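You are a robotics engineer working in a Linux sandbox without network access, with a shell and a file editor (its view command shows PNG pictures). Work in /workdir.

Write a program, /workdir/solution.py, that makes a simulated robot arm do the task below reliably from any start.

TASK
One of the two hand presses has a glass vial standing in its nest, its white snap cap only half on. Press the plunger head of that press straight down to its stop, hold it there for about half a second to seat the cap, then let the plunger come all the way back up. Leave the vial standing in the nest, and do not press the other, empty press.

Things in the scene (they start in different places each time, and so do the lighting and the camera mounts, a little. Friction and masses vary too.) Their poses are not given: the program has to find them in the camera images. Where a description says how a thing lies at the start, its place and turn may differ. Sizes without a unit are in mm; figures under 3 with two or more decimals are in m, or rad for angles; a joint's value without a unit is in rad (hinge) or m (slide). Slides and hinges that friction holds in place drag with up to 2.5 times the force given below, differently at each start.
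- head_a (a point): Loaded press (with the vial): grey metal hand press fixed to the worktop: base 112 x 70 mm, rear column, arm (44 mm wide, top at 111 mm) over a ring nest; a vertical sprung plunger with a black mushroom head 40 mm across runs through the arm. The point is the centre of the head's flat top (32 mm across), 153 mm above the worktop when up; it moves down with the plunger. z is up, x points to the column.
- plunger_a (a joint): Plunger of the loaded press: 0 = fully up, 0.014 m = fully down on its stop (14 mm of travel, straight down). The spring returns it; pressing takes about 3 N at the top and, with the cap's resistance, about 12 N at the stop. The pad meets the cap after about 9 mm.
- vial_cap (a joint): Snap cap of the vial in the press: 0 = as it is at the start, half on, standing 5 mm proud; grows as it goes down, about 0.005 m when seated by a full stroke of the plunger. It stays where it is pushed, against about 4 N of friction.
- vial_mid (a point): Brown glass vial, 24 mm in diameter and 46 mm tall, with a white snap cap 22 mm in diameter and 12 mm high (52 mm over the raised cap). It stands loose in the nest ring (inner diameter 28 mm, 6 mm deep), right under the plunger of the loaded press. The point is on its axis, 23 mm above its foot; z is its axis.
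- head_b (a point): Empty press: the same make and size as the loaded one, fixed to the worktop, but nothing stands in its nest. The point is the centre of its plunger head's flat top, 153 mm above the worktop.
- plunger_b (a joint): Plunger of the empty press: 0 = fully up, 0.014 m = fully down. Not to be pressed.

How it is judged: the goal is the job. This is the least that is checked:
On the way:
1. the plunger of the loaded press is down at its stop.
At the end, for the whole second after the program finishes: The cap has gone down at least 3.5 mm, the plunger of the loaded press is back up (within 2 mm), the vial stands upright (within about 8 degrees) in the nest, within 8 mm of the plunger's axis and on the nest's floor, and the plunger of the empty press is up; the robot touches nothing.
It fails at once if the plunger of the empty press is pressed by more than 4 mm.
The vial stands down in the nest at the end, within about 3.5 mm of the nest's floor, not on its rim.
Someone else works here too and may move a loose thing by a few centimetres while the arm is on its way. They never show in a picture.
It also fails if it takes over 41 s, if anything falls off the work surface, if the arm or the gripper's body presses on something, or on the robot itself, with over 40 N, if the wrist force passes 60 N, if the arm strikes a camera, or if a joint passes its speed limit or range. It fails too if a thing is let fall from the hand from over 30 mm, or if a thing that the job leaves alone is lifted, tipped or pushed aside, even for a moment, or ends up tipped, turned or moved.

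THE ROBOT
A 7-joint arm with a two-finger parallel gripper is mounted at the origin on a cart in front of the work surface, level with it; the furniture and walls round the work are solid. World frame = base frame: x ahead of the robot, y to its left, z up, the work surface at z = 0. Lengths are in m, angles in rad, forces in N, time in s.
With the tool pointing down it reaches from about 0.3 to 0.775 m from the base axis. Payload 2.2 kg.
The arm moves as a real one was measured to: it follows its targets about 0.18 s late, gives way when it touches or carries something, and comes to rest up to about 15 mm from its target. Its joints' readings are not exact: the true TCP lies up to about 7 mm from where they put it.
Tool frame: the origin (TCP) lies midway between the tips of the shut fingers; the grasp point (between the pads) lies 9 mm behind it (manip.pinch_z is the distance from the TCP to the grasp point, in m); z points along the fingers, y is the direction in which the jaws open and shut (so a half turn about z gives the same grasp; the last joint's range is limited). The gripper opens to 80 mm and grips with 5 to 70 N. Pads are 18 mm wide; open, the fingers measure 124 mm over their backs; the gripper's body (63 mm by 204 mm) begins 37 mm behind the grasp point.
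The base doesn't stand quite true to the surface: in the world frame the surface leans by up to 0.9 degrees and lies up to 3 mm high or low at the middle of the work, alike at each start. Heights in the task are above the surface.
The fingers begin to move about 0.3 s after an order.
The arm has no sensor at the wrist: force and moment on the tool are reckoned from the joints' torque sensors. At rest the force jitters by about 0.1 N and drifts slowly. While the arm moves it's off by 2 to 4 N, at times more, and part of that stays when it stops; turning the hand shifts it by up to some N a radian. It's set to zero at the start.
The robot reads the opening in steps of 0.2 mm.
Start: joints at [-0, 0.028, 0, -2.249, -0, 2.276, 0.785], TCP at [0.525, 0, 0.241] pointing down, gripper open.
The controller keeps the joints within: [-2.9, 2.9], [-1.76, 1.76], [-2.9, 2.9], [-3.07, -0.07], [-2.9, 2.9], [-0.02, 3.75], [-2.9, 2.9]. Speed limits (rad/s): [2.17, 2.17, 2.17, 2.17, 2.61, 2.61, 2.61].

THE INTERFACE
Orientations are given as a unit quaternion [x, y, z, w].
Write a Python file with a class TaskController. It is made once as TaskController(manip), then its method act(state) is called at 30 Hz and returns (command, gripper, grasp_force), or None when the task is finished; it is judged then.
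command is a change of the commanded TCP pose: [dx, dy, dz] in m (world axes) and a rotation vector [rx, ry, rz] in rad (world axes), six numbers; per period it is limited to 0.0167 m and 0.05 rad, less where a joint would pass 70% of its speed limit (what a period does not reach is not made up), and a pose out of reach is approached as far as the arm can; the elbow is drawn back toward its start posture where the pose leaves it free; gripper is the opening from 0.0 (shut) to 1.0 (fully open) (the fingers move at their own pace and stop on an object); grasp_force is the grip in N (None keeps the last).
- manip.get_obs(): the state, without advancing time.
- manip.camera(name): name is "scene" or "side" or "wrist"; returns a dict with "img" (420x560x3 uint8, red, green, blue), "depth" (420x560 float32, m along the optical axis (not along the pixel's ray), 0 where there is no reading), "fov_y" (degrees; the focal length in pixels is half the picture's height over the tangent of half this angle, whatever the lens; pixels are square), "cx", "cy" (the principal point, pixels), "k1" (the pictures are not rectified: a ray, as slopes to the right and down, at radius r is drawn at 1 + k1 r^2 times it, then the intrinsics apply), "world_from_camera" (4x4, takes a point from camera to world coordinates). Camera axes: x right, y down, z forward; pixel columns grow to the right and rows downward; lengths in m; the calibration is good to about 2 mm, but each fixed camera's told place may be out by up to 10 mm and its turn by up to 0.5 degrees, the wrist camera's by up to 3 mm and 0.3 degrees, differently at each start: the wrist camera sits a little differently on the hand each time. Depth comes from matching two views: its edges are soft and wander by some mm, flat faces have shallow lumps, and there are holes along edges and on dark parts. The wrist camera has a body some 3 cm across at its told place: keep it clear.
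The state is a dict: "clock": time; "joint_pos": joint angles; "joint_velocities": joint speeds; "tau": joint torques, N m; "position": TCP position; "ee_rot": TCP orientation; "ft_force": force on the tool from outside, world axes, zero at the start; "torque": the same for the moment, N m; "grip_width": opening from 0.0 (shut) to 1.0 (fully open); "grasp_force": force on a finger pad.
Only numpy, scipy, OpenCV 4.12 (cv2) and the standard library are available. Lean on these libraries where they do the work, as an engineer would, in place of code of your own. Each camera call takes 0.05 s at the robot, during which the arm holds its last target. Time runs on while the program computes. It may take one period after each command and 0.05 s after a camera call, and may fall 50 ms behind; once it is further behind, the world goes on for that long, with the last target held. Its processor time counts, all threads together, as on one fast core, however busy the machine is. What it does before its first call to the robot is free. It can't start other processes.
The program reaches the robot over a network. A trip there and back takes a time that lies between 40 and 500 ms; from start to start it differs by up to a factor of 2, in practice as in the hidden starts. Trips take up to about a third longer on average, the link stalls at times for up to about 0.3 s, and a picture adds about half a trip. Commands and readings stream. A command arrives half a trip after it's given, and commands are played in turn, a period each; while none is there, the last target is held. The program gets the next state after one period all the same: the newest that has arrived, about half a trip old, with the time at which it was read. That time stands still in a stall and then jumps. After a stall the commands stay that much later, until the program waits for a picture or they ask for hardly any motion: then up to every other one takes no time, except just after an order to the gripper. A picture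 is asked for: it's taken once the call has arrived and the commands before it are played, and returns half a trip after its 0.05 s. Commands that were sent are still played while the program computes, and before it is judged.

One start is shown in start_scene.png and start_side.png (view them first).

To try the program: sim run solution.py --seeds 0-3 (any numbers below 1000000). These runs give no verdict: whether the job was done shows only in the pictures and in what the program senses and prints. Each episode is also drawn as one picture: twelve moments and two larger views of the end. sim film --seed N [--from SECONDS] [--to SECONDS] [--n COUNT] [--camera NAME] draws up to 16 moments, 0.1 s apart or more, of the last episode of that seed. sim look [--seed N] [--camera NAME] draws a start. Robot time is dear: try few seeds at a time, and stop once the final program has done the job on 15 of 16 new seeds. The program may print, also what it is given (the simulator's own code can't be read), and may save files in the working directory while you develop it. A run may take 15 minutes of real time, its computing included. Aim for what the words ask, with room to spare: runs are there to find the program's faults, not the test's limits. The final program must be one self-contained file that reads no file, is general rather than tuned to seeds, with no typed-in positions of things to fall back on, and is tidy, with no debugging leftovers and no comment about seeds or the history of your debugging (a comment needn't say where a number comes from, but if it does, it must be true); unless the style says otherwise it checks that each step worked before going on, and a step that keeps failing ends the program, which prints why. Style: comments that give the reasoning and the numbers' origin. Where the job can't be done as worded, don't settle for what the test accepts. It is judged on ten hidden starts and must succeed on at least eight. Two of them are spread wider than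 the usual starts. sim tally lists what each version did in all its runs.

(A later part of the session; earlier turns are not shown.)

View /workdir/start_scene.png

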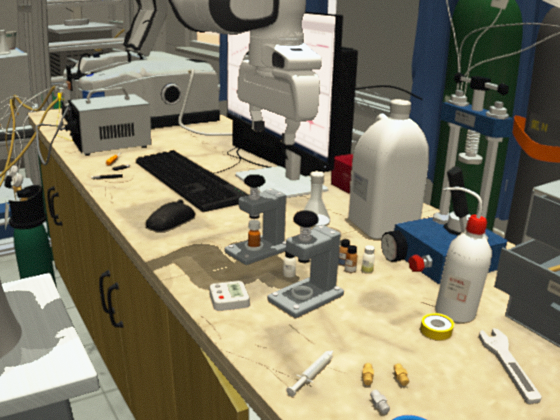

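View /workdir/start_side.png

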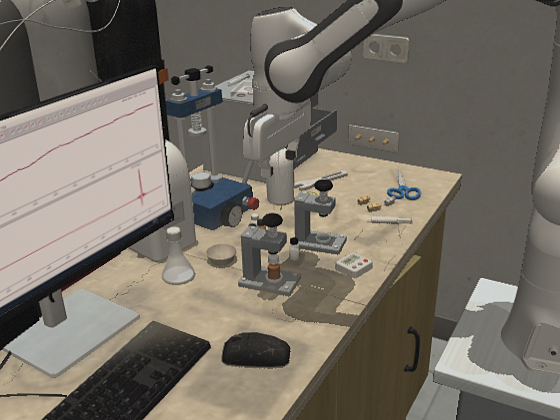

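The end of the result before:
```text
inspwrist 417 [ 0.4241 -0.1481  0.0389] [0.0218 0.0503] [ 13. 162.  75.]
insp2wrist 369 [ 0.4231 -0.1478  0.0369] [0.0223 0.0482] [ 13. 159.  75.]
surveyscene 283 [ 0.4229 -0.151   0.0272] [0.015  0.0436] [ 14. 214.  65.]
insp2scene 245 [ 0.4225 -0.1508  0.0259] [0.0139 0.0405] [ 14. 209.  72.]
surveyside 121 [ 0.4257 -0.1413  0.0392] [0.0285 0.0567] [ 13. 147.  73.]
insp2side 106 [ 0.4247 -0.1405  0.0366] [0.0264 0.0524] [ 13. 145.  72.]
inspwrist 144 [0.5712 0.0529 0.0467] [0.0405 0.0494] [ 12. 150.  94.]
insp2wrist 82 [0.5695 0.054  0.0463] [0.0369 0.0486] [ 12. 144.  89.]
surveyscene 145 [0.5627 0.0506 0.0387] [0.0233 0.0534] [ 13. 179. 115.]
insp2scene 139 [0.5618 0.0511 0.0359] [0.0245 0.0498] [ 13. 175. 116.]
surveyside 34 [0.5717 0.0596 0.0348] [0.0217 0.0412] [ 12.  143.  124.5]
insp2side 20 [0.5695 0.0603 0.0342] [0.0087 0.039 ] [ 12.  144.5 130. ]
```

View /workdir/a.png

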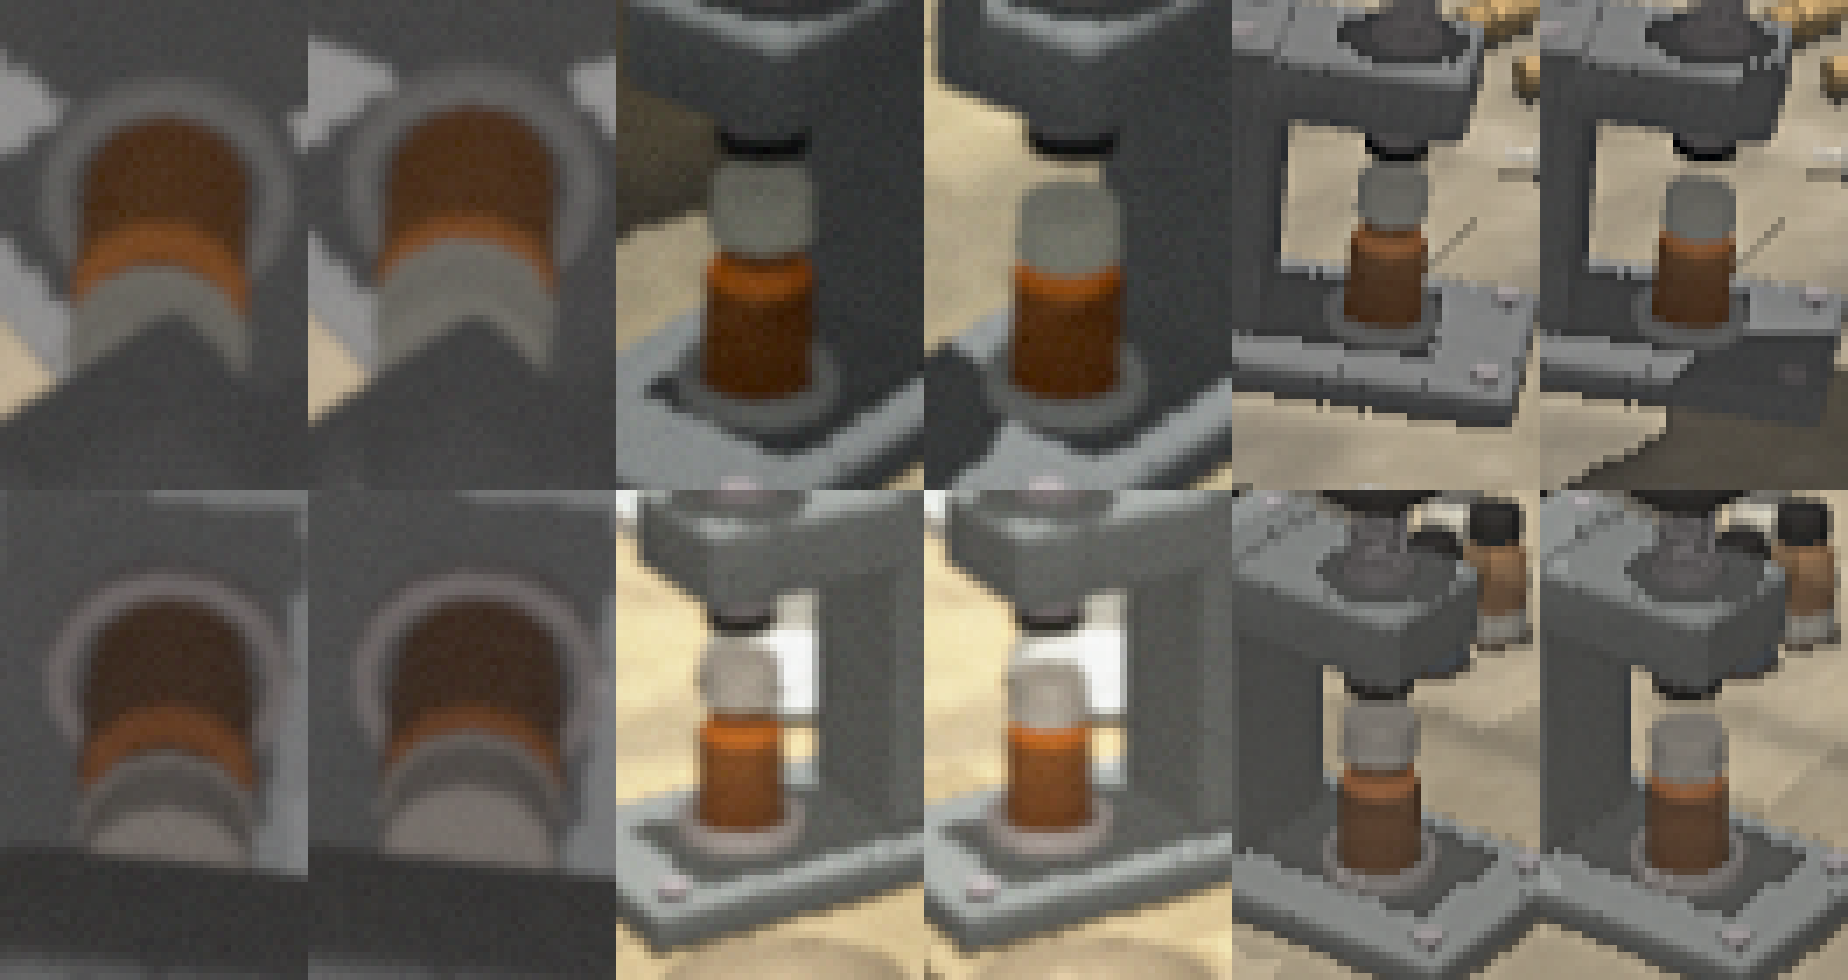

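```bash
cd /workdir; cat > solution.py <<'E'
"""Seat the snap cap of a vial with the hand press it stands in.

1. Find the plunger heads from above.
2. Look into each nest at a slant until the brown vial shows; measure its bare glass.
3. Push that press's head down with the shut fingertips until the stop is felt, hold, lift.
4. Check that the head is up again, the vial still there and the cap lower on the glass.

Only the wrist camera is used: it is the closest and best calibrated, and near the head the
error of the joint readings is the same for camera and fingers, so it cancels.
Steps are generators that yield one motion command per control period.
"""
import cv2
import numpy as np
from scipy import ndimage
from scipy.spatial.transform import Rotation

DT = 1 / 30
UP = np.array([0.0, 0.0, 1.0])

# From the task description (m, s).
HEAD_HEIGHT = 0.153
STROKE = 0.014
CAP_TRAVEL = 0.005
TIME_LIMIT = 41.0

# The hand works half a turn from its start, with the camera on the robot's side. From there
# the camera looks into the open side of a press and stays clear of the tall things behind it.
# The survey stops short of the half turn so that the way round is the one the last joint allows.
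SURVEY_YAW = np.radians(170)
# TCP places to search from. The first takes in about 0.35 x 0.55 m at the height of the heads;
# the others widen the search and are visited only if no loaded press has turned up.
SURVEY_POSES = [(0.48, 0.0, 0.40), (0.54, -0.12, 0.40), (0.54, 0.12, 0.40)]
# TCP this far before and above a head: the line of sight to the vial slants by about 36 degrees,
# passing under the press's arm, and the fingertips stay well above both heads.
PEEK_BACK, PEEK_UP = 0.09, 0.045
HOVER_UP = 0.065      # high enough for the shut fingers not to hide the head

# The stroke. In trials the arm gave way by about 1 mm per N, so against the stop the force
# climbs by about 12 N/s at PRESS_SPEED: a round trip of 0.5 s costs only 6 N more.
APPROACH_SPEED, PRESS_SPEED = 0.025, 0.012
SLOW_GAP = 0.025      # commanded height over the head from which PRESS_SPEED applies
FREE_GAP = 0.008      # surely not touching yet: camera and head were seen to disagree by 4 mm
TOUCH_FORCE = 4.0     # just over the spring's 3 N at the top
CAP_FORCE = 11.0      # above the spring alone (7 N in trials), under the 12 N given with the cap
MAX_FORCE = 27.0      # spring 8 N + cap 2.5 x 4 N + force error, and well under the 40 N limit
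STILL_TIME = 0.25     # standstill that confirms the stop
HOLD_PAUSE = 0.1      # with STILL_TIME and the lag of link and arm, a good half second on the stop
STEER_GAIN = 0.9      # 1/s on the sideways error; stable with up to about 0.9 s of lag
YIELD_GAIN = 0.0015   # m/s per N of side load
GRIP_FORCE = 40.0     # keeps the fingertips together as one punch

ATTEMPT_TIME = 16.0   # a press with its checks takes about 13 s


class StepFailed(Exception):
    """A step did not work; the message says why."""


class Picture:
    """A wrist picture with a world point for each pixel."""

    def __init__(self, shot):
        self.rgb = shot["img"].astype(np.float32)
        depth = shot["depth"]
        rows, cols = depth.shape
        focal = rows / 2 / np.tan(np.radians(shot["fov_y"]) / 2)
        self.matrix = np.array([[focal, 0, shot["cx"]], [0, focal, shot["cy"]], [0, 0, 1]])
        self.distortion = np.array([shot["k1"], 0.0, 0.0, 0.0])
        self.axes = shot["world_from_camera"][:3, :3]
        self.origin = shot["world_from_camera"][:3, 3]

        pixels = np.dstack(np.meshgrid(np.arange(cols), np.arange(rows))).astype(np.float32)
        slopes = cv2.undistortPoints(pixels.reshape(-1, 1, 2), self.matrix, self.distortion)
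        rays = np.dstack([slopes.reshape(rows, cols, 2), np.ones_like(depth)])
        self.points = (rays * depth[..., None]) @ self.axes.T + self.origin
        self.points[depth <= 0] = np.nan

        # Excess of red over green, whatever the brightness: 0.3 or more on the brown glass,
        # about 0.1 on the worktop, less on the press and the cap.
        red, green = self.rgb[..., 0], self.rgb[..., 1]
        self.brownness = (red - green) / np.maximum(red, 30.0)

    def project(self, points):
        """Pixel (column, row) of each world point."""
        local = (points.reshape(-1, 3) - self.origin) @ self.axes
        pixels, _ = cv2.projectPoints(local, np.zeros(3), np.zeros(3), self.matrix, self.distortion)
        return pixels.reshape(-1, 2)

    def heads(self):
        """Top centres of the plunger heads: dark, level discs at the right height."""
        # The band allows for the worktop's lean and the joint readings' error, but leaves out
        # the press's arm, 42 mm lower. Closing bridges the depth holes on black.
        mask = (np.abs(self.points[..., 2] - HEAD_HEIGHT) < 0.016) & (self.rgb.max(axis=2) < 100)
        labels, _ = ndimage.label(ndimage.binary_closing(mask, iterations=2))
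        found = []
        for label, box in enumerate(ndimage.find_objects(labels), 1):
            blob = self.points[box][(labels[box] == label) & mask[box]]
            if len(blob) < 200:       # a head covers about 1000 pixels from the survey height
                continue
            # Keep the top alone: the rim and the soft depth edge trail off to one side.
            level = np.percentile(blob[:, 2], 70)
            top = blob[np.abs(blob[:, 2] - level) < 0.003]
            if len(top) < 0.4 * len(blob):
                continue
            outline = cv2.convexHull((top[:, :2] * 1000).astype(np.float32))
            sides = cv2.minAreaRect(outline)[1]
            if min(sides) < 25 or max(sides) > 50:    # mm; 32 across the flat, 40 over the rim
                continue
            m = cv2.moments(outline)
            found.append(np.array([m["m10"] / m["m00"] / 1000, m["m01"] / m["m00"] / 1000,
                                   np.median(top[:, 2])]))
        return found

    def glass_points(self, head):
        """Points of brown glass in the nest under a head."""
        # Vial radius 12 mm, play in the nest 2 mm, the rest for the error of a distant view.
        # The press's base keeps other brown bottles farther off than that.
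        offset = self.points - head
        in_nest = (np.hypot(offset[..., 0], offset[..., 1]) < 0.025) & \
                  (offset[..., 2] > -HEAD_HEIGHT) & (offset[..., 2] < 0.075 - HEAD_HEIGHT)
        return self.points[in_nest & (self.brownness > 0.22)]

    def bare_glass(self, head):
        """Height of the glass between nest and cap, or None if no vial stands under the head.

        Read from the colours up the vial's near side, since they are sharper than the depth.
        It shrinks by as much as the cap goes down.
        """
        glass = self.glass_points(head)
        if len(glass) < 80:           # the vial covers about 400 pixels
            return None
        front = np.median(glass, axis=0)
        across = np.cross(UP, front - self.origin)
        across /= np.linalg.norm(across)
        step = 0.0002
        heights = np.arange(-0.04, 0.04, step)
        grid = front + heights[:, None, None] * UP + np.linspace(-0.003, 0.003, 7)[:, None] * across
        samples = ndimage.map_coordinates(self.brownness, self.project(grid).T[::-1], order=1)
        profile = samples.reshape(len(heights), -1).mean(axis=1)
        # The edges lie at half the brownness of the middle of the glass.
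        middle = np.abs(heights) < 0.005
        runs, _ = ndimage.label(profile > 0.5 * np.median(profile[middle]))
        height = step * np.count_nonzero(runs == runs[middle].max())
        return height if 0.02 < height < 0.05 else None    # 35 to 40 mm, less the nest's rim


class TaskController:
    def __init__(self, manip):
        self.manip = manip
        self.state = None
        self.opening = 1.0
        self.commands = self.run()

    def act(self, state):
        self.state = state
        try:
            return next(self.commands), self.opening, GRIP_FORCE
        except StopIteration:
            return None
        except StepFailed as reason:
            print(f"Giving up: {reason}")
            return None

    # ---- the job

    def run(self):
        head, glass_before = yield from self.find_loaded_press()
        while True:
            head = yield from self.hover(head)
            fault = yield from self.press(head)

            risen = yield from self.hover(head)
            if head[2] - risen[2] > 0.002:
                raise StepFailed(f"the plunger stays {1000 * (head[2] - risen[2]):.1f} mm down")
            glass = yield from self.peek(head)
            if glass is None:
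                raise StepFailed("the vial is no longer seen standing in the nest")
            drop = glass_before - glass
            if fault is None and drop < CAP_TRAVEL - 0.002:     # a pixel is about 1.5 mm of glass
                fault = f"the cap is only {1000 * drop:.1f} mm lower"
            if fault is None:
                print(f"Done: cap about {1000 * drop:.1f} mm lower, plunger up, vial in its nest.")
                return
            if self.state["clock"] > TIME_LIMIT - ATTEMPT_TIME:
                raise StepFailed(f"{fault}, and there is no time for another stroke")
            print(f"Pressing again: {fault}")

    def find_loaded_press(self):
        """Return the head of the press in which the vial is seen, and the vial's bare glass."""
        seen = 0
        for place in SURVEY_POSES:
            if self.state["clock"] > TIME_LIMIT - ATTEMPT_TIME:
                break
            yield from self.move(np.array(place), SURVEY_YAW)
            picture = self.look()
            # From above the press's arm may hide the vial, so this only sets the order.
            for head in sorted(picture.heads(), key=lambda h: -len(picture.glass_points(h))):
                seen += 1
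                glass = yield from self.peek(head)
                if glass is not None:
                    return head, glass
        raise StepFailed(f"no press with a vial found ({seen} looks into a nest)")

    def peek(self, head):
        """Look into the nest between the open fingers; return the bare glass, or None."""
        self.opening = 1.0
        outward = np.append(head[:2] / np.linalg.norm(head[:2]), 0.0)
        yield from self.move(head - PEEK_BACK * outward + PEEK_UP * UP, self.yaw_at(head))
        for _ in range(2):
            glass = self.look().bare_glass(head)
            if glass is not None:
                return glass
            yield from self.pause(DT)
        return None

    def hover(self, head):
        """Stand over a head with shut fingers; return its place as measured from there."""
        self.opening = 0.0
        for _ in range(3):
            yield from self.move(head + HOVER_UP * UP, self.yaw_at(head))
            # 25 mm exceeds the survey's error, yet cannot take in the other press.
            near = [h for h in self.look().heads() if np.linalg.norm(h - head) < 0.025]
            if near and self.state["grip_width"] < 0.05:
                return near[0]
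        raise StepFailed("the fingers do not shut" if near else "the head is not seen from above")

    def press(self, head):
        """One stroke, from the hover and back to it. Return None, or what went wrong.

        The plunger stands still twice under a rising force: on meeting the cap, until its
        friction yields, and 5 mm lower on the stop. A strong cap takes more force than a weak
        one does on the stop, so the two are told apart by height.
        """
        start_gap = self.state["position"][2] - head[2]
        sent = np.zeros(3)
        free_forces = [self.state["ft_force"]]
        trace = []            # (time, height, upward force)
        cap_height = None
        while True:
            now, position = self.state["clock"], self.state["position"]
            gap = position[2] - head[2]
            # The reading shifts with the hand's turn and with motion: zero it on the way down.
            if gap > FREE_GAP:
                free_forces.append(self.state["ft_force"])
            force = self.state["ft_force"] - np.median(free_forces, axis=0)
            if not trace or now > trace[-1][0]:
                trace.append((now, position[2], force[2]))
            push = np.median([sample[2] for sample in trace[-3:]])
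            if cap_height is None and push > CAP_FORCE:
                cap_height = position[2]

            past_cap = cap_height is not None and cap_height - position[2] > CAP_TRAVEL - 0.0012
            if push > MAX_FORCE or (past_cap and self.is_blocked(trace)):
                fault = None if gap < FREE_GAP - STROKE else "the stroke was blocked above the stop"
                break
            if gap < -STROKE - FREE_GAP:
                fault = "the fingers went past the stop's height without meeting it"
                break
            # MAX_FORCE needs some 35 mm of command beyond the stop; 60 mm means a faulty reading.
            if start_gap + sent[2] < -STROKE - 0.06:
                fault = "the force never rose to that of the stop"
                break

            # The arm veers as it descends, so steer onto the axis; once the fingers are on the
            # head, yield sideways instead, so that the push stays straight down.
            if gap < FREE_GAP and push > TOUCH_FORCE:
                sideways = YIELD_GAIN * force[:2]
            else:
                sideways = STEER_GAIN * (head - position)[:2]
            speed = APPROACH_SPEED if start_gap + sent[2] > SLOW_GAP else PRESS_SPEED
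            shift = DT * np.append(sideways, -speed)
            sent += shift
            yield np.append(shift, np.zeros(3))

        if fault is None:
            yield from self.pause(HOLD_PAUSE)
        # Take back all that was commanded, the arm's give included. The first 25 mm or so only
        # unload the arm, so the lift is brisk, or it would lengthen the hold.
        yield from self.glide(np.append(-sent, np.zeros(3)), 0.8)
        yield from self.settle()
        return fault

    @staticmethod
    def is_blocked(trace):
        """Whether the TCP has stood for STILL_TIME while the force climbed.

        The climb tells a stop from a stall of the link, which halts the arm as well.
        """
        times, heights, forces = np.array(trace).T
        still = np.abs(heights - heights[-1]) < 0.0003
        began = np.flatnonzero(~still)[-1]
        climb = np.median(forces[-3:]) - np.median(forces[max(began - 3, 0):began + 1])
        return times[-1] - times[began] > STILL_TIME and climb > 3.0

    # ---- motion and sight

    def look(self):
        return Picture(self.manip.camera("wrist"))

    @staticmethod
    def yaw_at(head):
        """Camera toward the base: the last joint then stands near -2.36 rad for any press."""
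        return np.pi + np.arctan2(head[1], head[0])

    def move(self, target, yaw):
        """Go to a viewpoint in free space, tool down.

        The arm rests up to 15 mm off its target. That will do, as pictures come with their pose.
        """
        goal = Rotation.from_euler("xz", [np.pi, yaw])
        for _ in range(3):
            shift = target - self.state["position"]
            turn = (goal * Rotation.from_quat(self.state["ee_rot"]).inv()).as_rotvec()
            if np.linalg.norm(shift) < 0.016 and np.linalg.norm(turn) < 0.06:
                return
            # Peaks of 0.31 m/s and 1.43 rad/s stay under the limits per period. At least 1 s
            # outlasts the lag, so that settle() cannot take the old rest for the new one.
            duration = max(1.0, np.linalg.norm(shift) / 0.2, np.linalg.norm(turn) / 0.91)
            yield from self.glide(np.append(shift, turn), duration)
            yield from self.settle()
        if np.linalg.norm(target - self.state["position"]) > 0.025:
            raise StepFailed(f"the arm does not reach {np.round(target, 3)}")

    @staticmethod
    def glide(change, duration):
        """Spread a change of pose over a duration, starting and ending gently."""
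        progress = (1 - np.cos(np.linspace(0, np.pi, int(np.ceil(duration / DT)) + 1))) / 2
        for share in np.diff(progress):
            yield share * change

    @staticmethod
    def pause(duration):
        for _ in range(round(duration / DT)):
            yield np.zeros(6)

    def settle(self):
        """Wait, at most 2 s, until the joints have been at rest for 0.15 s."""
        moving_at = self.state["clock"]
        for _ in range(round(2.0 / DT)):
            yield np.zeros(6)
            if np.abs(self.state["joint_velocities"]).max() > 0.02:
                moving_at = self.state["clock"]
            elif self.state["clock"] - moving_at > 0.15:
                return
E
cat > tail.py <<'E'

import pickle, os, time
_Base=TaskController
class TaskController(_Base):
    def __init__(s,m):
        super().__init__(m); s.log=[]; s.shots=[]; s.ext=[]
    def look(s):
        c=s.manip.camera('wrist'); s.shots.append((s.state['clock'],c)); return Picture(c)
    def act(s,st):
        r=super().act(st); s.log.append((st,r))
        if r is None:
            n=f'{time.time():.3f}'; print('log',n)
            pickle.dump((s.log,s.shots),open(f'logs/{n}.pkl','wb'))
        return r
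E
mkdir -p logs; cat > t.py <<'E'
import pickle,time,numpy as np
from solution import *
for i,h in ((6,[.4277,-.150,.155]),(7,[.5736,.053,.155])):
    log,p=pickle.load(open(f'data/e{i}.pkl','rb'))
    for k in('survey','insp','hover','hover2','insp2'):
        t=time.time();P=Picture(p[k+'wrist']);H=P.heads();print(k,np.round(H,4).tolist(),[len(P.glass_points(x)) for x in H],P.bare_glass(np.array(h)),round(time.time()-t,3))
for i in range(6):
    P=Picture(pickle.load(open(f'data/s{i}.pkl','rb'))['wrist']);H=P.heads();print(np.round(H,4).tolist(),[len(P.glass_points(x)) for x in H])
E
python t.py
```

```text
survey [[0.434, -0.155, 0.1588], [0.5279, 0.1502, 0.1582]] [173, 0] 0.038200000000000005 0.248
insp [[0.431, -0.1512, 0.1565]] [470] 0.038 0.163
hover [[0.431, -0.1519, 0.1555]] [23] None 0.133
hover2 [[0.4289, -0.1502, 0.1556]] [262] 0.0238 0.139
insp2 [[0.4309, -0.1509, 0.1566]] [422] 0.0332 0.13
survey [[0.5212, -0.1749, 0.1565], [0.579, 0.047, 0.1558]] [0, 96] 0.038 0.182
insp [[0.5765, 0.0537, 0.1564]] [429] 0.0378 0.143
hover [[0.5772, 0.0528, 0.1554]] [180] 0.0374 0.141
hover2 [] [] 0.033 0.122
insp2 [[0.5765, 0.0541, 0.1565]] [368] 0.033800000000000004 0.138
[[0.5269, 0.1479, 0.1584], [0.4366, -0.1539, 0.1563]] [0, 22]
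[[0.5851, 0.0864, 0.1594], [0.5056, -0.1387, 0.1572]] [96, 0]
[[0.581, 0.117, 0.1567], [0.5247, -0.1587, 0.1566]] [369, 0]
[[0.5436, 0.0974, 0.158]] [0]
[[0.6226, 0.0769, 0.1567]] [0]
[[0.5798, 0.049, 0.1555], [0.5229, -0.1739, 0.1543]] [4, 0]
```

```bash
cd /workdir; cat solution.py tail.py > dev.py; sim run dev.py --seeds 10-13; cat > an.py <<'E'
import pickle,glob,sys,numpy as np,cv2
from solution import *
rows=[]
for f in sorted(glob.glob('logs/*'))[-int(sys.argv[1]):]:
    log,shots=pickle.load(open(f,'rb'))
    t=np.array([s['clock'] for s,_ in log]);p=np.array([s['position'] for s,_ in log]);F=np.array([s['ft_force'] for s,_ in log]);q=np.array([s['joint_pos'] for s,_ in log])
    Ps=[Picture(c) for _,c in shots]; i=p[:,2].argmin()
    k=max(j for j,(tt,_) in enumerate(shots) if tt<t[i]); h=min(Ps[k].heads(),key=lambda x:np.linalg.norm(x-p[i]))
    h2=min(Ps[k+1].heads(),key=lambda x:np.linalg.norm(x-p[i]))
    fr=(t>shots[k][0])&(t<t[i])&(p[:,2]>h[2]+.008); G=F-np.median(F[fr],0)
    w=np.where((t>shots[k][0])&(t<t[i])&(G[:,2]<2.5))[0][-1]
    on=t[p[:,2]<p[i,2]+.0005]
    print(f[5:],'head',h.round(3),'dz',round((h2-h)[2]*1e3,1),'contact',((p[w]-h)*1e3).round(1),'stop',((p[i]-h)*1e3).round(1),'travel %.1f dwell %.2f'%((p[w,2]-p[i,2])*1e3,on[-1]-on[0]),'Fpk',G[G[:,2].argmax()].round(1),'q4 %.2f q7 %.2f'%(q[:,3].min(),q[:,6].min()),'n',len(shots),'T %.1f'%t[-1])
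    if len(sys.argv)>2:
        for j in range(w-60,i+40,4): print('  ',round(t[j],2),((p[j]-h)*1e3).round(1),G[j].round(1))
    r=[]
    for P in (Ps[k-1],Ps[-1]):
        u,v=P.project(h-[0,0,.11])[0].astype(int); r.append(cv2.resize(P.rgb[v-30:v+30,u-25:u+25,::-1].astype('uint8'),None,fx=4,fy=4))
    rows.append(np.hstack(r))
while len(rows)%4: rows.append(rows[0]*0)
cv2.imwrite('a.png',np.vstack([np.hstack(rows[i:i+4]) for i in range(0,len(rows),4)]))
E
python an.py 4; python an.py 1 v
```

```text
seed 10: ran (19.96 s)
  peaks (forces smoothed over 0.04 s; joint_speed as a share of its limit): {'wrist_N': 23.98, 'joint_speed': 0.54}
  printed:
    Done: cap about 4.8 mm lower, plunger up, vial in its nest.
    log 1799216988.118
seed 11: ran (19.42 s)
  peaks (forces smoothed over 0.04 s; joint_speed as a share of its limit): {'wrist_N': 21.01, 'joint_speed': 0.54}
  printed:
    Done: cap about 4.8 mm lower, plunger up, vial in its nest.
    log 1799216989.213
seed 12: ran (23.99 s)
  peaks (forces smoothed over 0.04 s; joint_speed as a share of its limit): {'wrist_N': 24.05, 'joint_speed': 0.54}
  printed:
    Done: cap about 4.2 mm lower, plunger up, vial in its nest.
    log 1799216997.888
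seed 13: ran (21.99 s)
  peaks (forces smoothed over 0.04 s; joint_speed as a share of its limit): {'wrist_N': 23.19, 'joint_speed': 0.54}
  printed:
    Done: cap about 4.2 mm lower, plunger up, vial in its nest.
    log 1799216996.642
seed 10 drawn, picture: /workdir/pics/film_12_10.png
seed 11 drawn, picture: /workdir/pics/film_12_11.png
seed 12 drawn, picture: /workdir/pics/film_12_12.png
seed 13 drawn, picture: /workdir/pics/film_12_13.png
4 run
1799216988.118.pkl head [ 0.506 -0.004  0.155] dz -0.1 contact [ 1.9 -0.2  3.7] stop [  1.8   0.4 -10.8] travel 14.5 dwell 0.77 Fpk [-6.   1.  21.3] q4 -2.62 q7 -2.35 n 5 T 18.4
1799216989.213.pkl head [0.587 0.047 0.157] dz -0.1 contact [1.7 0.1 2.3] stop [  1.5   0.5 -11.7] travel 14.1 dwell 0.73 Fpk [-4.1 -0.8 22.7] q4 -2.36 q7 -2.35 n 5 T 17.9
1799216996.642.pkl head [ 0.492 -0.135  0.156] dz -0.1 contact [ 2.9 -0.6 -4.5] stop [  2.8  -0.1 -14. ] travel 9.4 dwell 0.77 Fpk [-3.2  1.5 23. ] q4 -2.60 q7 -2.36 n 5 T 20.5
1799216997.888.pkl head [ 0.523 -0.249  0.154] dz -0.1 contact [ 1.  -0.2 -1.6] stop [  0.9   0.3 -13.8] travel 12.2 dwell 0.86 Fpk [-1.9  1.8 25.5] q4 -2.38 q7 -2.36 n 5 T 22.4
1799216997.888.pkl head [ 0.523 -0.249  0.154] dz -0.1 contact [ 1.  -0.2 -1.6] stop [  0.9   0.3 -13.8] travel 12.2 dwell 0.86 Fpk [-1.9  1.8 25.5] q4 -2.38 q7 -2.36 n 5 T 22.4
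   13.93 [ 3.4 -1.6 15.6] [0.7 0.8 1.7]
   14.06 [ 3.5 -1.6 14.2] [ 0.  -0.2  1.1]
   14.19 [ 3.4 -1.5 12.6] [-0.3 -0.5  1.4]
   14.32 [ 3.1 -1.4 11. ] [-0.   0.8  0.8]
   14.47 [ 2.7 -1.2  9.3] [ 0.5 -0.7  1.1]
   14.6 [ 2.3 -1.   7.7] [ 0.2 -0.3 -0.5]
   14.72 [ 1.9 -0.8  6.2] [ 1.  -0.1 -0.3]
   14.87 [ 1.6 -0.6  4.5] [ 1.  -0.3  0.8]
   14.99 [ 1.3 -0.5  3. ] [ 1.  -1.2 -0. ]
   15.12 [ 1.  -0.4  1.4] [ 0.7 -1.6 -1.6]
   15.27 [ 1.  -0.3  0.7] [-1.9 -1.1  1.1]
   15.4 [ 1.  -0.3  0.6] [-1.4 -0.7  1.1]
   15.53 [ 1.  -0.3  0.4] [-1.4 -0.5  2. ]
   15.66 [ 1.  -0.3  0. ] [-1.3  0.7  2.6]
   15.79 [ 0.9 -0.3 -0.5] [-1.4  0.4  2.6]
   15.93 [ 1.  -0.2 -1.6] [-2.9  0.1  1.8]
   16.07 [ 1.  -0.2 -2.7] [-2.3  0.1  3. ]
   16.19 [ 1.  -0.2 -3.8] [-1.6 -0.3  5. ]
   16.32 [ 1.  -0.2 -4.8] [ 0.4 -0.2  5.5]
   16.47 [ 1.  -0.1 -5.9] [-0.5  0.3  5.4]
   16.6 [ 1.  -0.1 -6.9] [-0.4 -0.3  5.1]
   16.73 [ 1.  -0.1 -8. ] [0.  0.4 6.2]
   16.87 [ 1.  -0.1 -8.4] [-1.8  1.5 12.1]
   16.98 [ 1.  -0.1 -8.4] [-1.4  1.2 10.4]
   17.13 [ 1.  -0.1 -8.5] [-2.1  1.3 11.3]
   17.27 [ 1.  -0.1 -8.5] [-2.9  1.3 12.8]
   17.39 [ 1.  -0.1 -8.6] [-3.5  1.6 14.5]
   17.53 [ 1.  -0.1 -8.6] [-4.2  1.9 16.2]
   17.67 [ 1.  -0.1 -8.8] [-3.7  1.  16.3]
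   17.79 [ 1.  -0.  -9.3] [-3.7  1.5 15.9]
   17.92 [ 1.   0.  -9.9] [-4.2  1.3 16.2]
   18.06 [  0.9   0.1 -10.4] [-3.4  1.6 16.6]
   18.2 [  0.9   0.1 -11. ] [-3.8  1.5 16.2]
   18.32 [  0.9   0.1 -11.5] [-3.2  2.  16.7]
   18.47 [  0.9   0.2 -12. ] [-2.1  1.3 17.3]
   18.59 [  0.9   0.2 -12.5] [-1.9 -0.  17.1]
   18.73 [  0.9   0.2 -13. ] [ 0.3 -0.2 18.2]
   18.86 [  0.8   0.3 -13.5] [ 0.4 -0.  18.2]
   18.99 [  0.9   0.3 -13.7] [-1.   0.7 22. ]
   19.12 [  0.9   0.3 -13.7] [-0.9  0.7 22.5]
   19.27 [  0.9   0.3 -13.7] [-1.5  1.3 23.9]
   19.4 [  0.9   0.3 -13.8] [-2.1  1.8 25.4]
   19.52 [  0.9   0.3 -13.7] [-1.3  1.5 22.2]
   19.66 [  1.    0.2 -13.3] [ 2.   0.1 10. ]
   19.8 [ 1.1  0.  -8. ] [1.4 0.4 2.9]
   19.92 [ 0.8 -0.4  9.4] [-0.4  0.4 -1. ]
   20.07 [ 1.8 -2.  36.1] [ 0.8 -0.8 -1. ]
   20.19 [ 3.  -3.2 57.7] [2.  1.7 1.2]
   20.32 [ 3.  -3.2 68.1] [ 1.1 -0.8 -1.3]
   20.46 [ 2.5 -3.  68.5] [ 0.6 -0.7 -0.8]
   20.85 [ 2.3 -2.9 68.4] [ 1.   0.8 -2.1]
   20.98 [ 2.3 -2.9 68.4] [ 1.   0.6 -2.1]
```

```bash
cd /workdir; python an.py 2 v | head -26
python - <<'E'
s=open('solution.py').read()
s=s.replace('''        seen = 0
        for place in SURVEY_POSES:
            if self.state["clock"] > TIME_LIMIT - ATTEMPT_TIME:
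                break
''','''        empty = []
        for place in SURVEY_POSES:
''')
s=s.replace('''                seen += 1
                glass = yield from self.peek(head)
                if glass is not None:
                    return head, glass
        raise StepFailed(f"no press with a vial found ({seen} looks into a nest)")''','''                if any(np.linalg.norm(head - other) < SAME_HEAD for other in empty):
                    continue
                glass = yield from self.peek(head)
                if glass is not None:
                    return head, glass
                empty.append(head)
        raise StepFailed(f"no press with a vial found ({len(empty)} seen without one)")''')
s=s.replace('''            # 25 mm exceeds the survey's error, yet cannot take in the other press.
''','').replace("h - head) < 0.025]","h - head) < SAME_HEAD]")
s=s.replace('''not to hide the head
''','''not to hide the head
SAME_HEAD = 0.025     # more than two views of a head differ by, far less than the presses' spacing
''')
s=s.replace("ATTEMPT_TIME = 16.0   # a press with its checks takes about 13 s","ATTEMPT_TIME = 17.0   # a stroke with its checks took up to about 15 s in trials")
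s=s.replace("needs some 35 mm of command beyond the stop; 60 mm means a faulty reading.","takes some 40 mm of command beyond the stop; 60 mm means a bad reading.")
open('solution.py','w').write(s)
E
cat solution.py tail.py > dev1.py; cat >> dev1.py <<'E'
# fault injection: first survey sees only the press with less glass
_h=Picture.heads; _n=[0]
def _heads(s):
    H=_h(s); _n[0]+=1
    return [min(H,key=lambda h:len(s.glass_points(h)))] if _n[0]==1 else H
Picture.heads=_heads
E
cat solution.py tail.py > dev2.py; cat >> dev2.py <<'E'
# fault injection: first stroke gives up at the cap
_p=_Base.press; _n=[0]
def _press(s,h):
    global MAX_FORCE
    _n[0]+=1; MAX_FORCE=9. if _n[0]==1 else 27.
    return (yield from _p(s,h))
_Base.press=_press
E
sim run dev1.py --seeds 14; sim run dev2.py --seeds 15
```

```text
1799216996.642.pkl head [ 0.492 -0.135  0.156] dz -0.1 contact [ 2.9 -0.6 -4.5] stop [  2.8  -0.1 -14. ] travel 9.4 dwell 0.77 Fpk [-3.2  1.5 23. ] q4 -2.60 q7 -2.36 n 5 T 20.5
   12.74 [ 1.8 -0.6 11.6] [ 0.3  0.  -0.4]
   12.88 [ 2.  -0.6 10. ] [ 0.2 -1.1  2.4]
   13.01 [ 2.2 -0.6  8.5] [-0.3  0.7  2.8]
   13.14 [ 2.3 -0.6  7. ] [-1.1 -0.5  2. ]
   13.28 [ 2.5 -0.7  5.5] [-0.4 -1.9  2.6]
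   13.41 [ 2.6 -0.7  4. ] [ 0.9 -1.3  1.2]
   13.54 [ 2.7 -0.7  2.4] [ 0.4 -0.8  1.8]
   13.68 [ 2.9 -0.8  0.9] [ 0.3 -0.7  1.7]
   13.81 [ 2.9 -0.8  0.4] [-1.6  0.7  4.6]
   13.94 [ 2.9 -0.8  0.4] [-2.1  0.4  4.5]
   14.08 [ 2.9 -0.8  0.3] [-1.9  0.5  5. ]
   14.21 [ 2.9 -0.7 -0.2] [-1.4 -0.3  4.3]
   14.33 [ 2.9 -0.7 -1.1] [-1.3  0.1  3.1]
   14.48 [ 2.9 -0.7 -2.4] [0.5 0.8 2.8]
   14.61 [ 2.9 -0.7 -3.5] [0.8 0.4 1.4]
   14.74 [ 2.9 -0.6 -4.5] [ 1.1 -1.3  2.3]
   14.88 [ 2.9 -0.6 -5.5] [-0.6 -0.4  4.3]
   15.01 [ 2.9 -0.6 -6.6] [-1.4 -0.3  4.5]
   15.14 [ 2.9 -0.5 -7.6] [-0.7  1.2  5. ]
   15.28 [ 2.9 -0.5 -8.7] [-1.   2.7  9.2]
   15.41 [ 2.9 -0.5 -8.7] [-2.3  2.3 10.1]
   15.54 [ 2.9 -0.5 -8.7] [-3.   2.1 10.6]
   15.68 [ 2.9 -0.5 -8.8] [-4.1  2.1 13. ]
   15.81 [ 2.9 -0.5 -8.9] [-3.7  1.8 13.8]
   15.93 [ 2.9 -0.4 -9.2] [-4.1  2.1 14.3]
seed 14: ran (26.13 s)
  peaks (forces smoothed over 0.04 s; joint_speed as a share of its limit): {'wrist_N': 25.32, 'joint_speed': 0.54}
  printed:
    Done: cap about 5.4 mm lower, plunger up, vial in its nest.
    log 1799217169.811
seed 14 drawn, picture: /workdir/pics/film_13_14.png
1 run
seed 15: ran (31.97 s)
  peaks (forces smoothed over 0.04 s; joint_speed as a share of its limit): {'wrist_N': 29.28, 'joint_speed': 0.54}
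  printed:
    Pressing again: the cap is only 0.8 mm lower
    Done: cap about 3.8 mm lower, plunger up, vial in its nest.
    log 1799217317.332
seed 15 drawn, picture: /workdir/pics/film_14_15.png
1 run
```

```bash
cd /workdir; sim run solution.py --seeds 100-107
```

```text
seed 100: ran (20.21 s)
  peaks (forces smoothed over 0.04 s; joint_speed as a share of its limit): {'wrist_N': 26.37, 'joint_speed': 0.54}
  printed:
    Done: cap about 4.0 mm lower, plunger up, vial in its nest.
seed 101: ran (22.35 s)
  peaks (forces smoothed over 0.04 s; joint_speed as a share of its limit): {'wrist_N': 22.45, 'joint_speed': 0.54}
  printed:
    Done: cap about 4.4 mm lower, plunger up, vial in its nest.
seed 102: ran (20.25 s)
  peaks (forces smoothed over 0.04 s; joint_speed as a share of its limit): {'wrist_N': 28.35, 'joint_speed': 0.54}
  printed:
    Done: cap about 4.8 mm lower, plunger up, vial in its nest.
seed 103: ran (23.23 s)
  peaks (forces smoothed over 0.04 s; joint_speed as a share of its limit): {'wrist_N': 21.39, 'joint_speed': 0.54}
  printed:
    Done: cap about 4.0 mm lower, plunger up, vial in its nest.
seed 104: ran (20.24 s)
  peaks (forces smoothed over 0.04 s; joint_speed as a share of its limit): {'wrist_N': 22.76, 'joint_speed': 0.54}
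  printed:
    Done: cap about 3.8 mm lower, plunger up, vial in its nest.
seed 105: ran (20.47 s)
  peaks (forces smoothed over 0.04 s; joint_speed as a share of its limit): {'wrist_N': 22.24, 'joint_speed': 0.54}
  printed:
    Done: cap about 4.4 mm lower, plunger up, vial in its nest.
seed 106: ran (23.45 s)
  peaks (forces smoothed over 0.04 s; joint_speed as a share of its limit): {'wrist_N': 23.73, 'joint_speed': 0.54}
  printed:
    Done: cap about 5.0 mm lower, plunger up, vial in its nest.
seed 107: ran (19.47 s)
  peaks (forces smoothed over 0.04 s; joint_speed as a share of its limit): {'wrist_N': 23.98, 'joint_speed': 0.54}
  printed:
    Done: cap about 4.6 mm lower, plunger up, vial in its nest.
seed 100 drawn, picture: /workdir/pics/film_22_100.png
seed 101 drawn, picture: /workdir/pics/film_22_101.png
seed 102 drawn, picture: /workdir/pics/film_22_102.png
seed 103 drawn, picture: /workdir/pics/film_22_103.png
seed 104 drawn, picture: /workdir/pics/film_22_104.png
seed 105 drawn, picture: /workdir/pics/film_22_105.png
seed 106 drawn, picture: /workdir/pics/film_22_106.png
seed 107 drawn, picture: /workdir/pics/film_22_107.png
8 run
```

```bash
cd /workdir; sim run solution.py --seeds 108-115 | grep -v drawn; python - <<'E'
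import cv2,glob,numpy as np
t=[]
for s in range(100,116):
    im=cv2.imread(glob.glob(f'pics/film_*_{s}.png')[0]); c=cv2.resize(im[775:1035,760:1060],None,fx=1.65,fy=1.65,interpolation=cv2.INTER_CUBIC)
    cv2.putText(c,str(s),(5,25),0,.8,(0,255,255),2); t.append(c)
cv2.imwrite('a.png',np.vstack([np.hstack(t[i:i+4]) for i in range(0,16,4)]))
E
sim tally
```

View /workdir/a.png

```text
seed 108: ran (19.68 s)
  peaks (forces smoothed over 0.04 s; joint_speed as a share of its limit): {'wrist_N': 22.6, 'joint_speed': 0.54}
  printed:
    Done: cap about 3.8 mm lower, plunger up, vial in its nest.
seed 109: ran (21.2 s)
  peaks (forces smoothed over 0.04 s; joint_speed as a share of its limit): {'wrist_N': 25.05, 'joint_speed': 0.54}
  printed:
    Done: cap about 4.6 mm lower, plunger up, vial in its nest.
seed 110: ran (22.81 s)
  peaks (forces smoothed over 0.04 s; joint_speed as a share of its limit): {'wrist_N': 19.8, 'joint_speed': 0.54}
  printed:
    Done: cap about 4.4 mm lower, plunger up, vial in its nest.
seed 111: ran (20.23 s)
  peaks (forces smoothed over 0.04 s; joint_speed as a share of its limit): {'wrist_N': 21.58, 'joint_speed': 0.54}
  printed:
    Done: cap about 4.8 mm lower, plunger up, vial in its nest.
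seed 112: ran (20.03 s)
  peaks (forces smoothed over 0.04 s; joint_speed as a share of its limit): {'wrist_N': 18.81, 'joint_speed': 0.54}
  printed:
    Done: cap about 4.6 mm lower, plunger up, vial in its nest.
seed 113: ran (20.24 s)
  peaks (forces smoothed over 0.04 s; joint_speed as a share of its limit): {'wrist_N': 26.86, 'joint_speed': 0.54}
  printed:
    Done: cap about 4.8 mm lower, plunger up, vial in its nest.
seed 114: ran (21.09 s)
  peaks (forces smoothed over 0.04 s; joint_speed as a share of its limit): {'wrist_N': 26.34, 'joint_speed': 0.54}
  printed:
    Done: cap about 4.6 mm lower, plunger up, vial in its nest.
seed 115: ran (22.71 s)
  peaks (forces smoothed over 0.04 s; joint_speed as a share of its limit): {'wrist_N': 20.1, 'joint_speed': 0.54}
  printed:
    Done: cap about 4.6 mm lower, plunger up, vial in its nest.
8 run
version 1, cap.py: 6 runs, on seeds 0-5; peak wrist force 0 N, highest fall 0 mm, largest shift of a thing to be left alone 0 mm
version 2, exp.py: 2 runs, on seeds 3-4; peak wrist force 28 N, highest fall 0 mm, largest shift of a thing to be left alone 0 mm
version 3, dev.py: 4 runs, on seeds 10-13; peak wrist force 24 N, highest fall 0 mm, largest shift of a thing to be left alone 0 mm
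version 4, dev1.py: 1 runs, on seeds 14; peak wrist force 25 N, highest fall 0 mm, largest shift of a thing to be left alone 0 mm
version 5, dev2.py: 1 runs, on seeds 15; peak wrist force 29 N, highest fall 0 mm, largest shift of a thing to be left alone 0 mm
version 6, solution.py as it stands: 16 runs, on seeds 100-115; peak wrist force 28 N, highest fall 0 mm, largest shift of a thing to be left alone 0 mm
```

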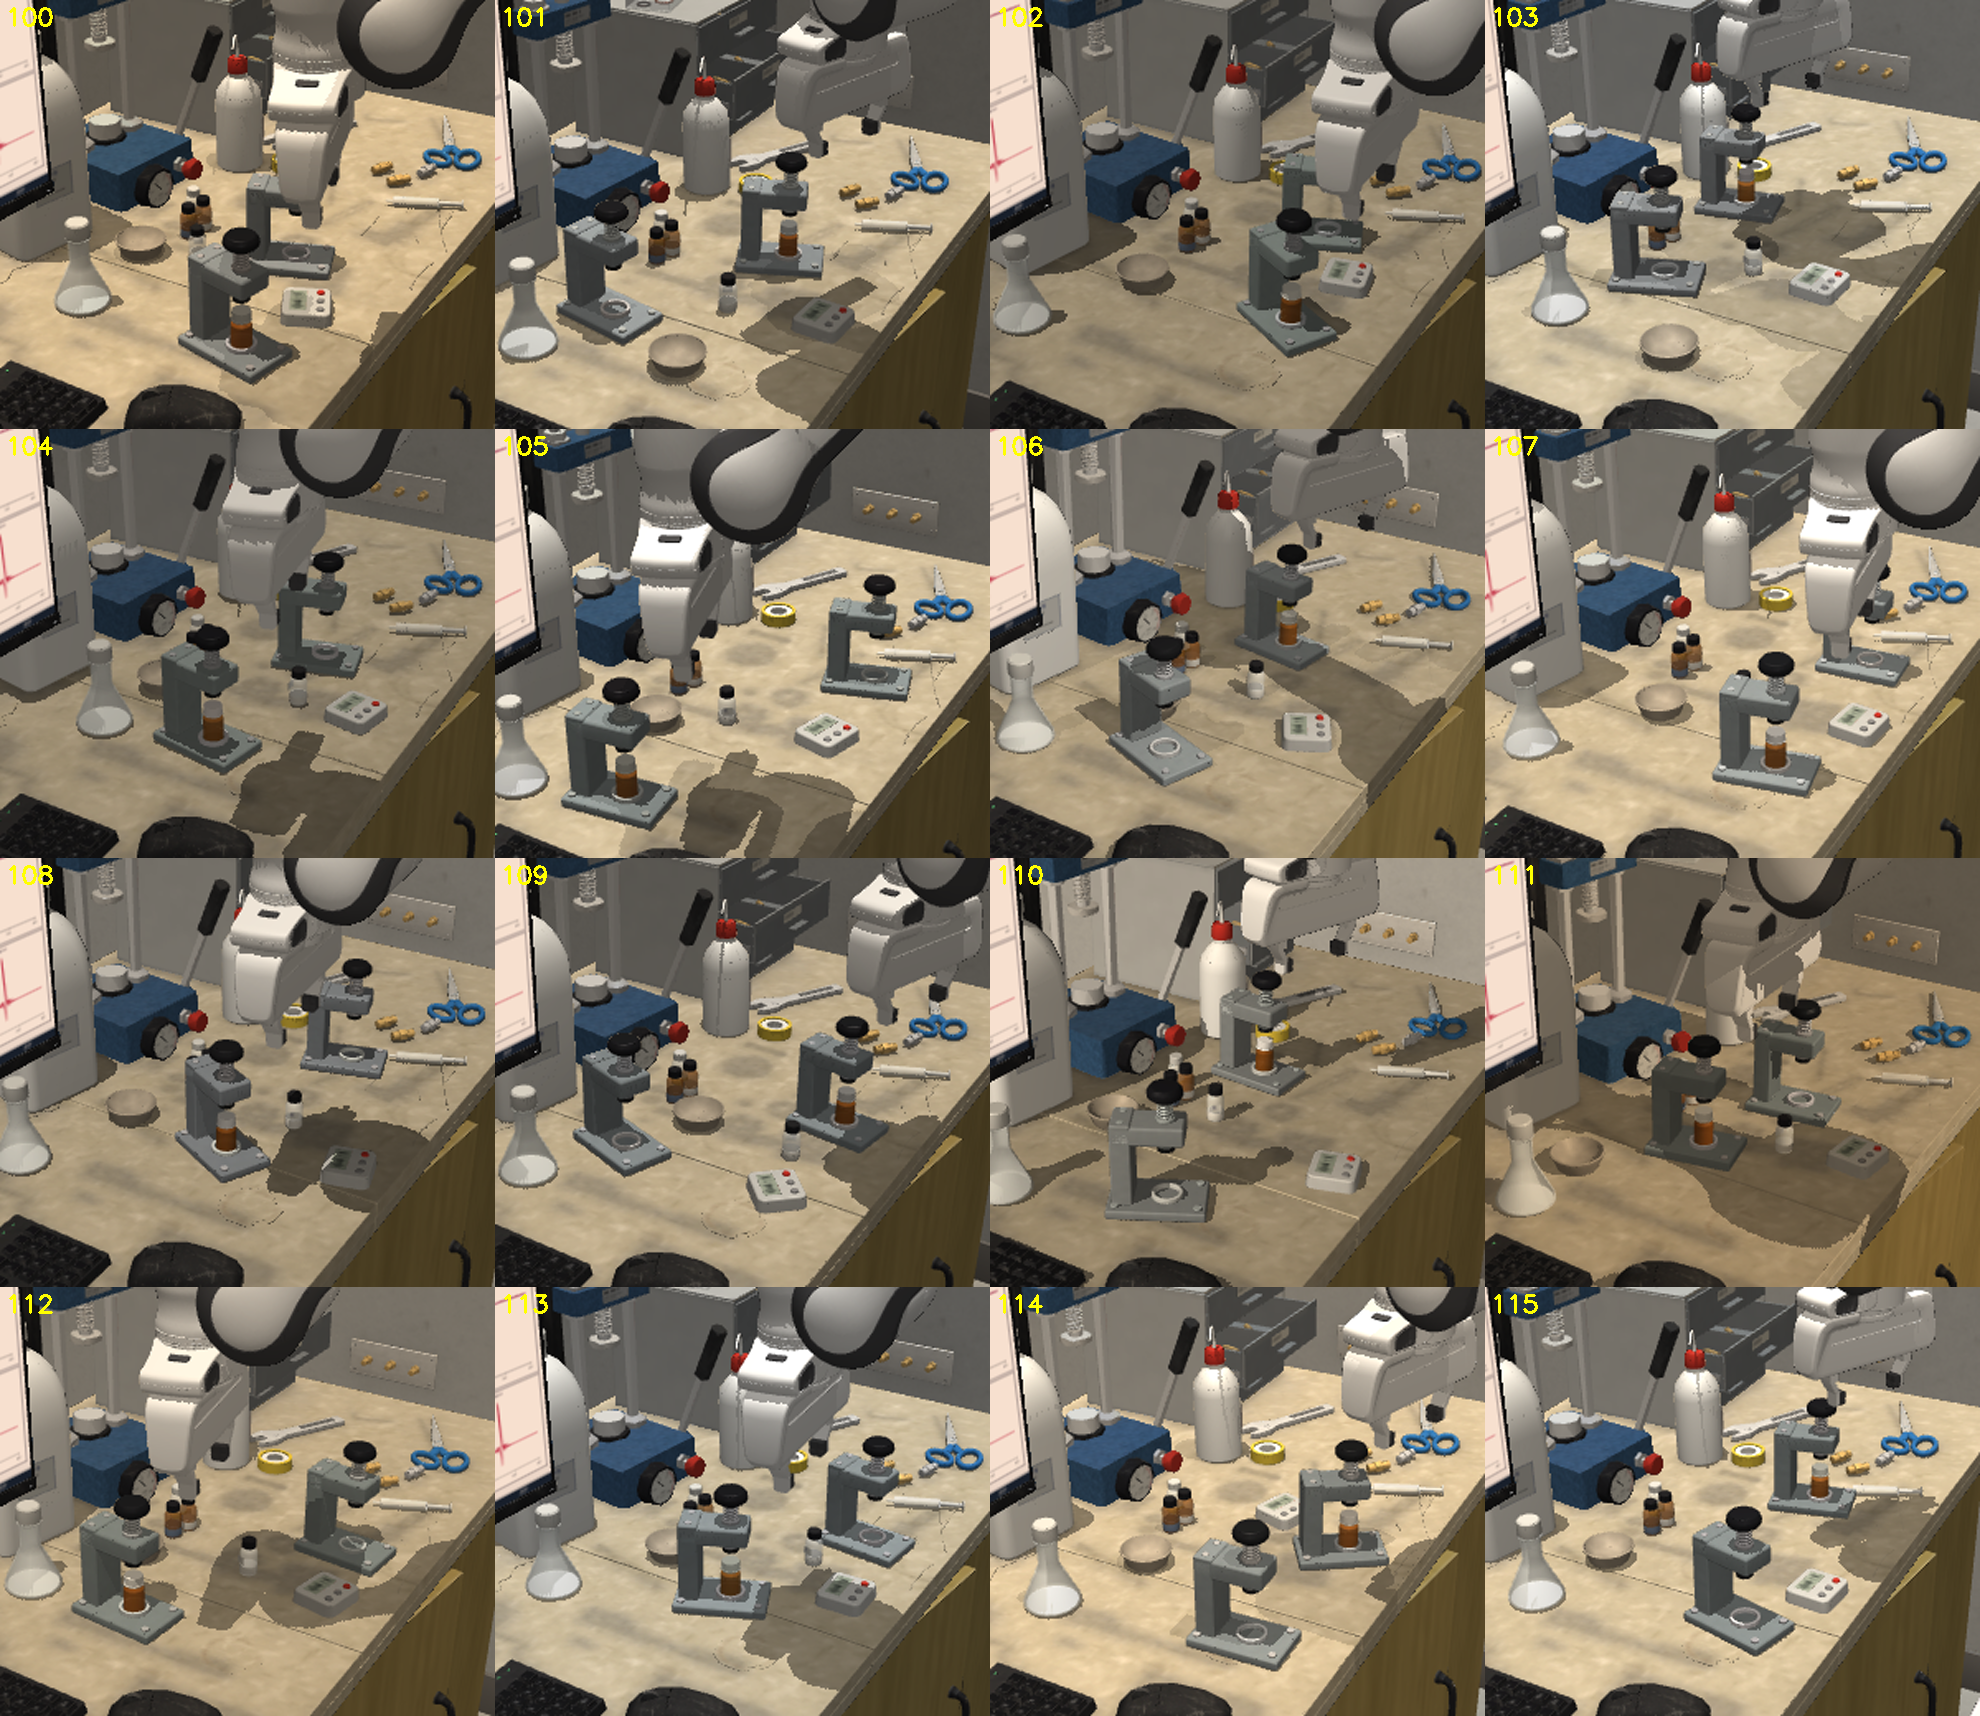

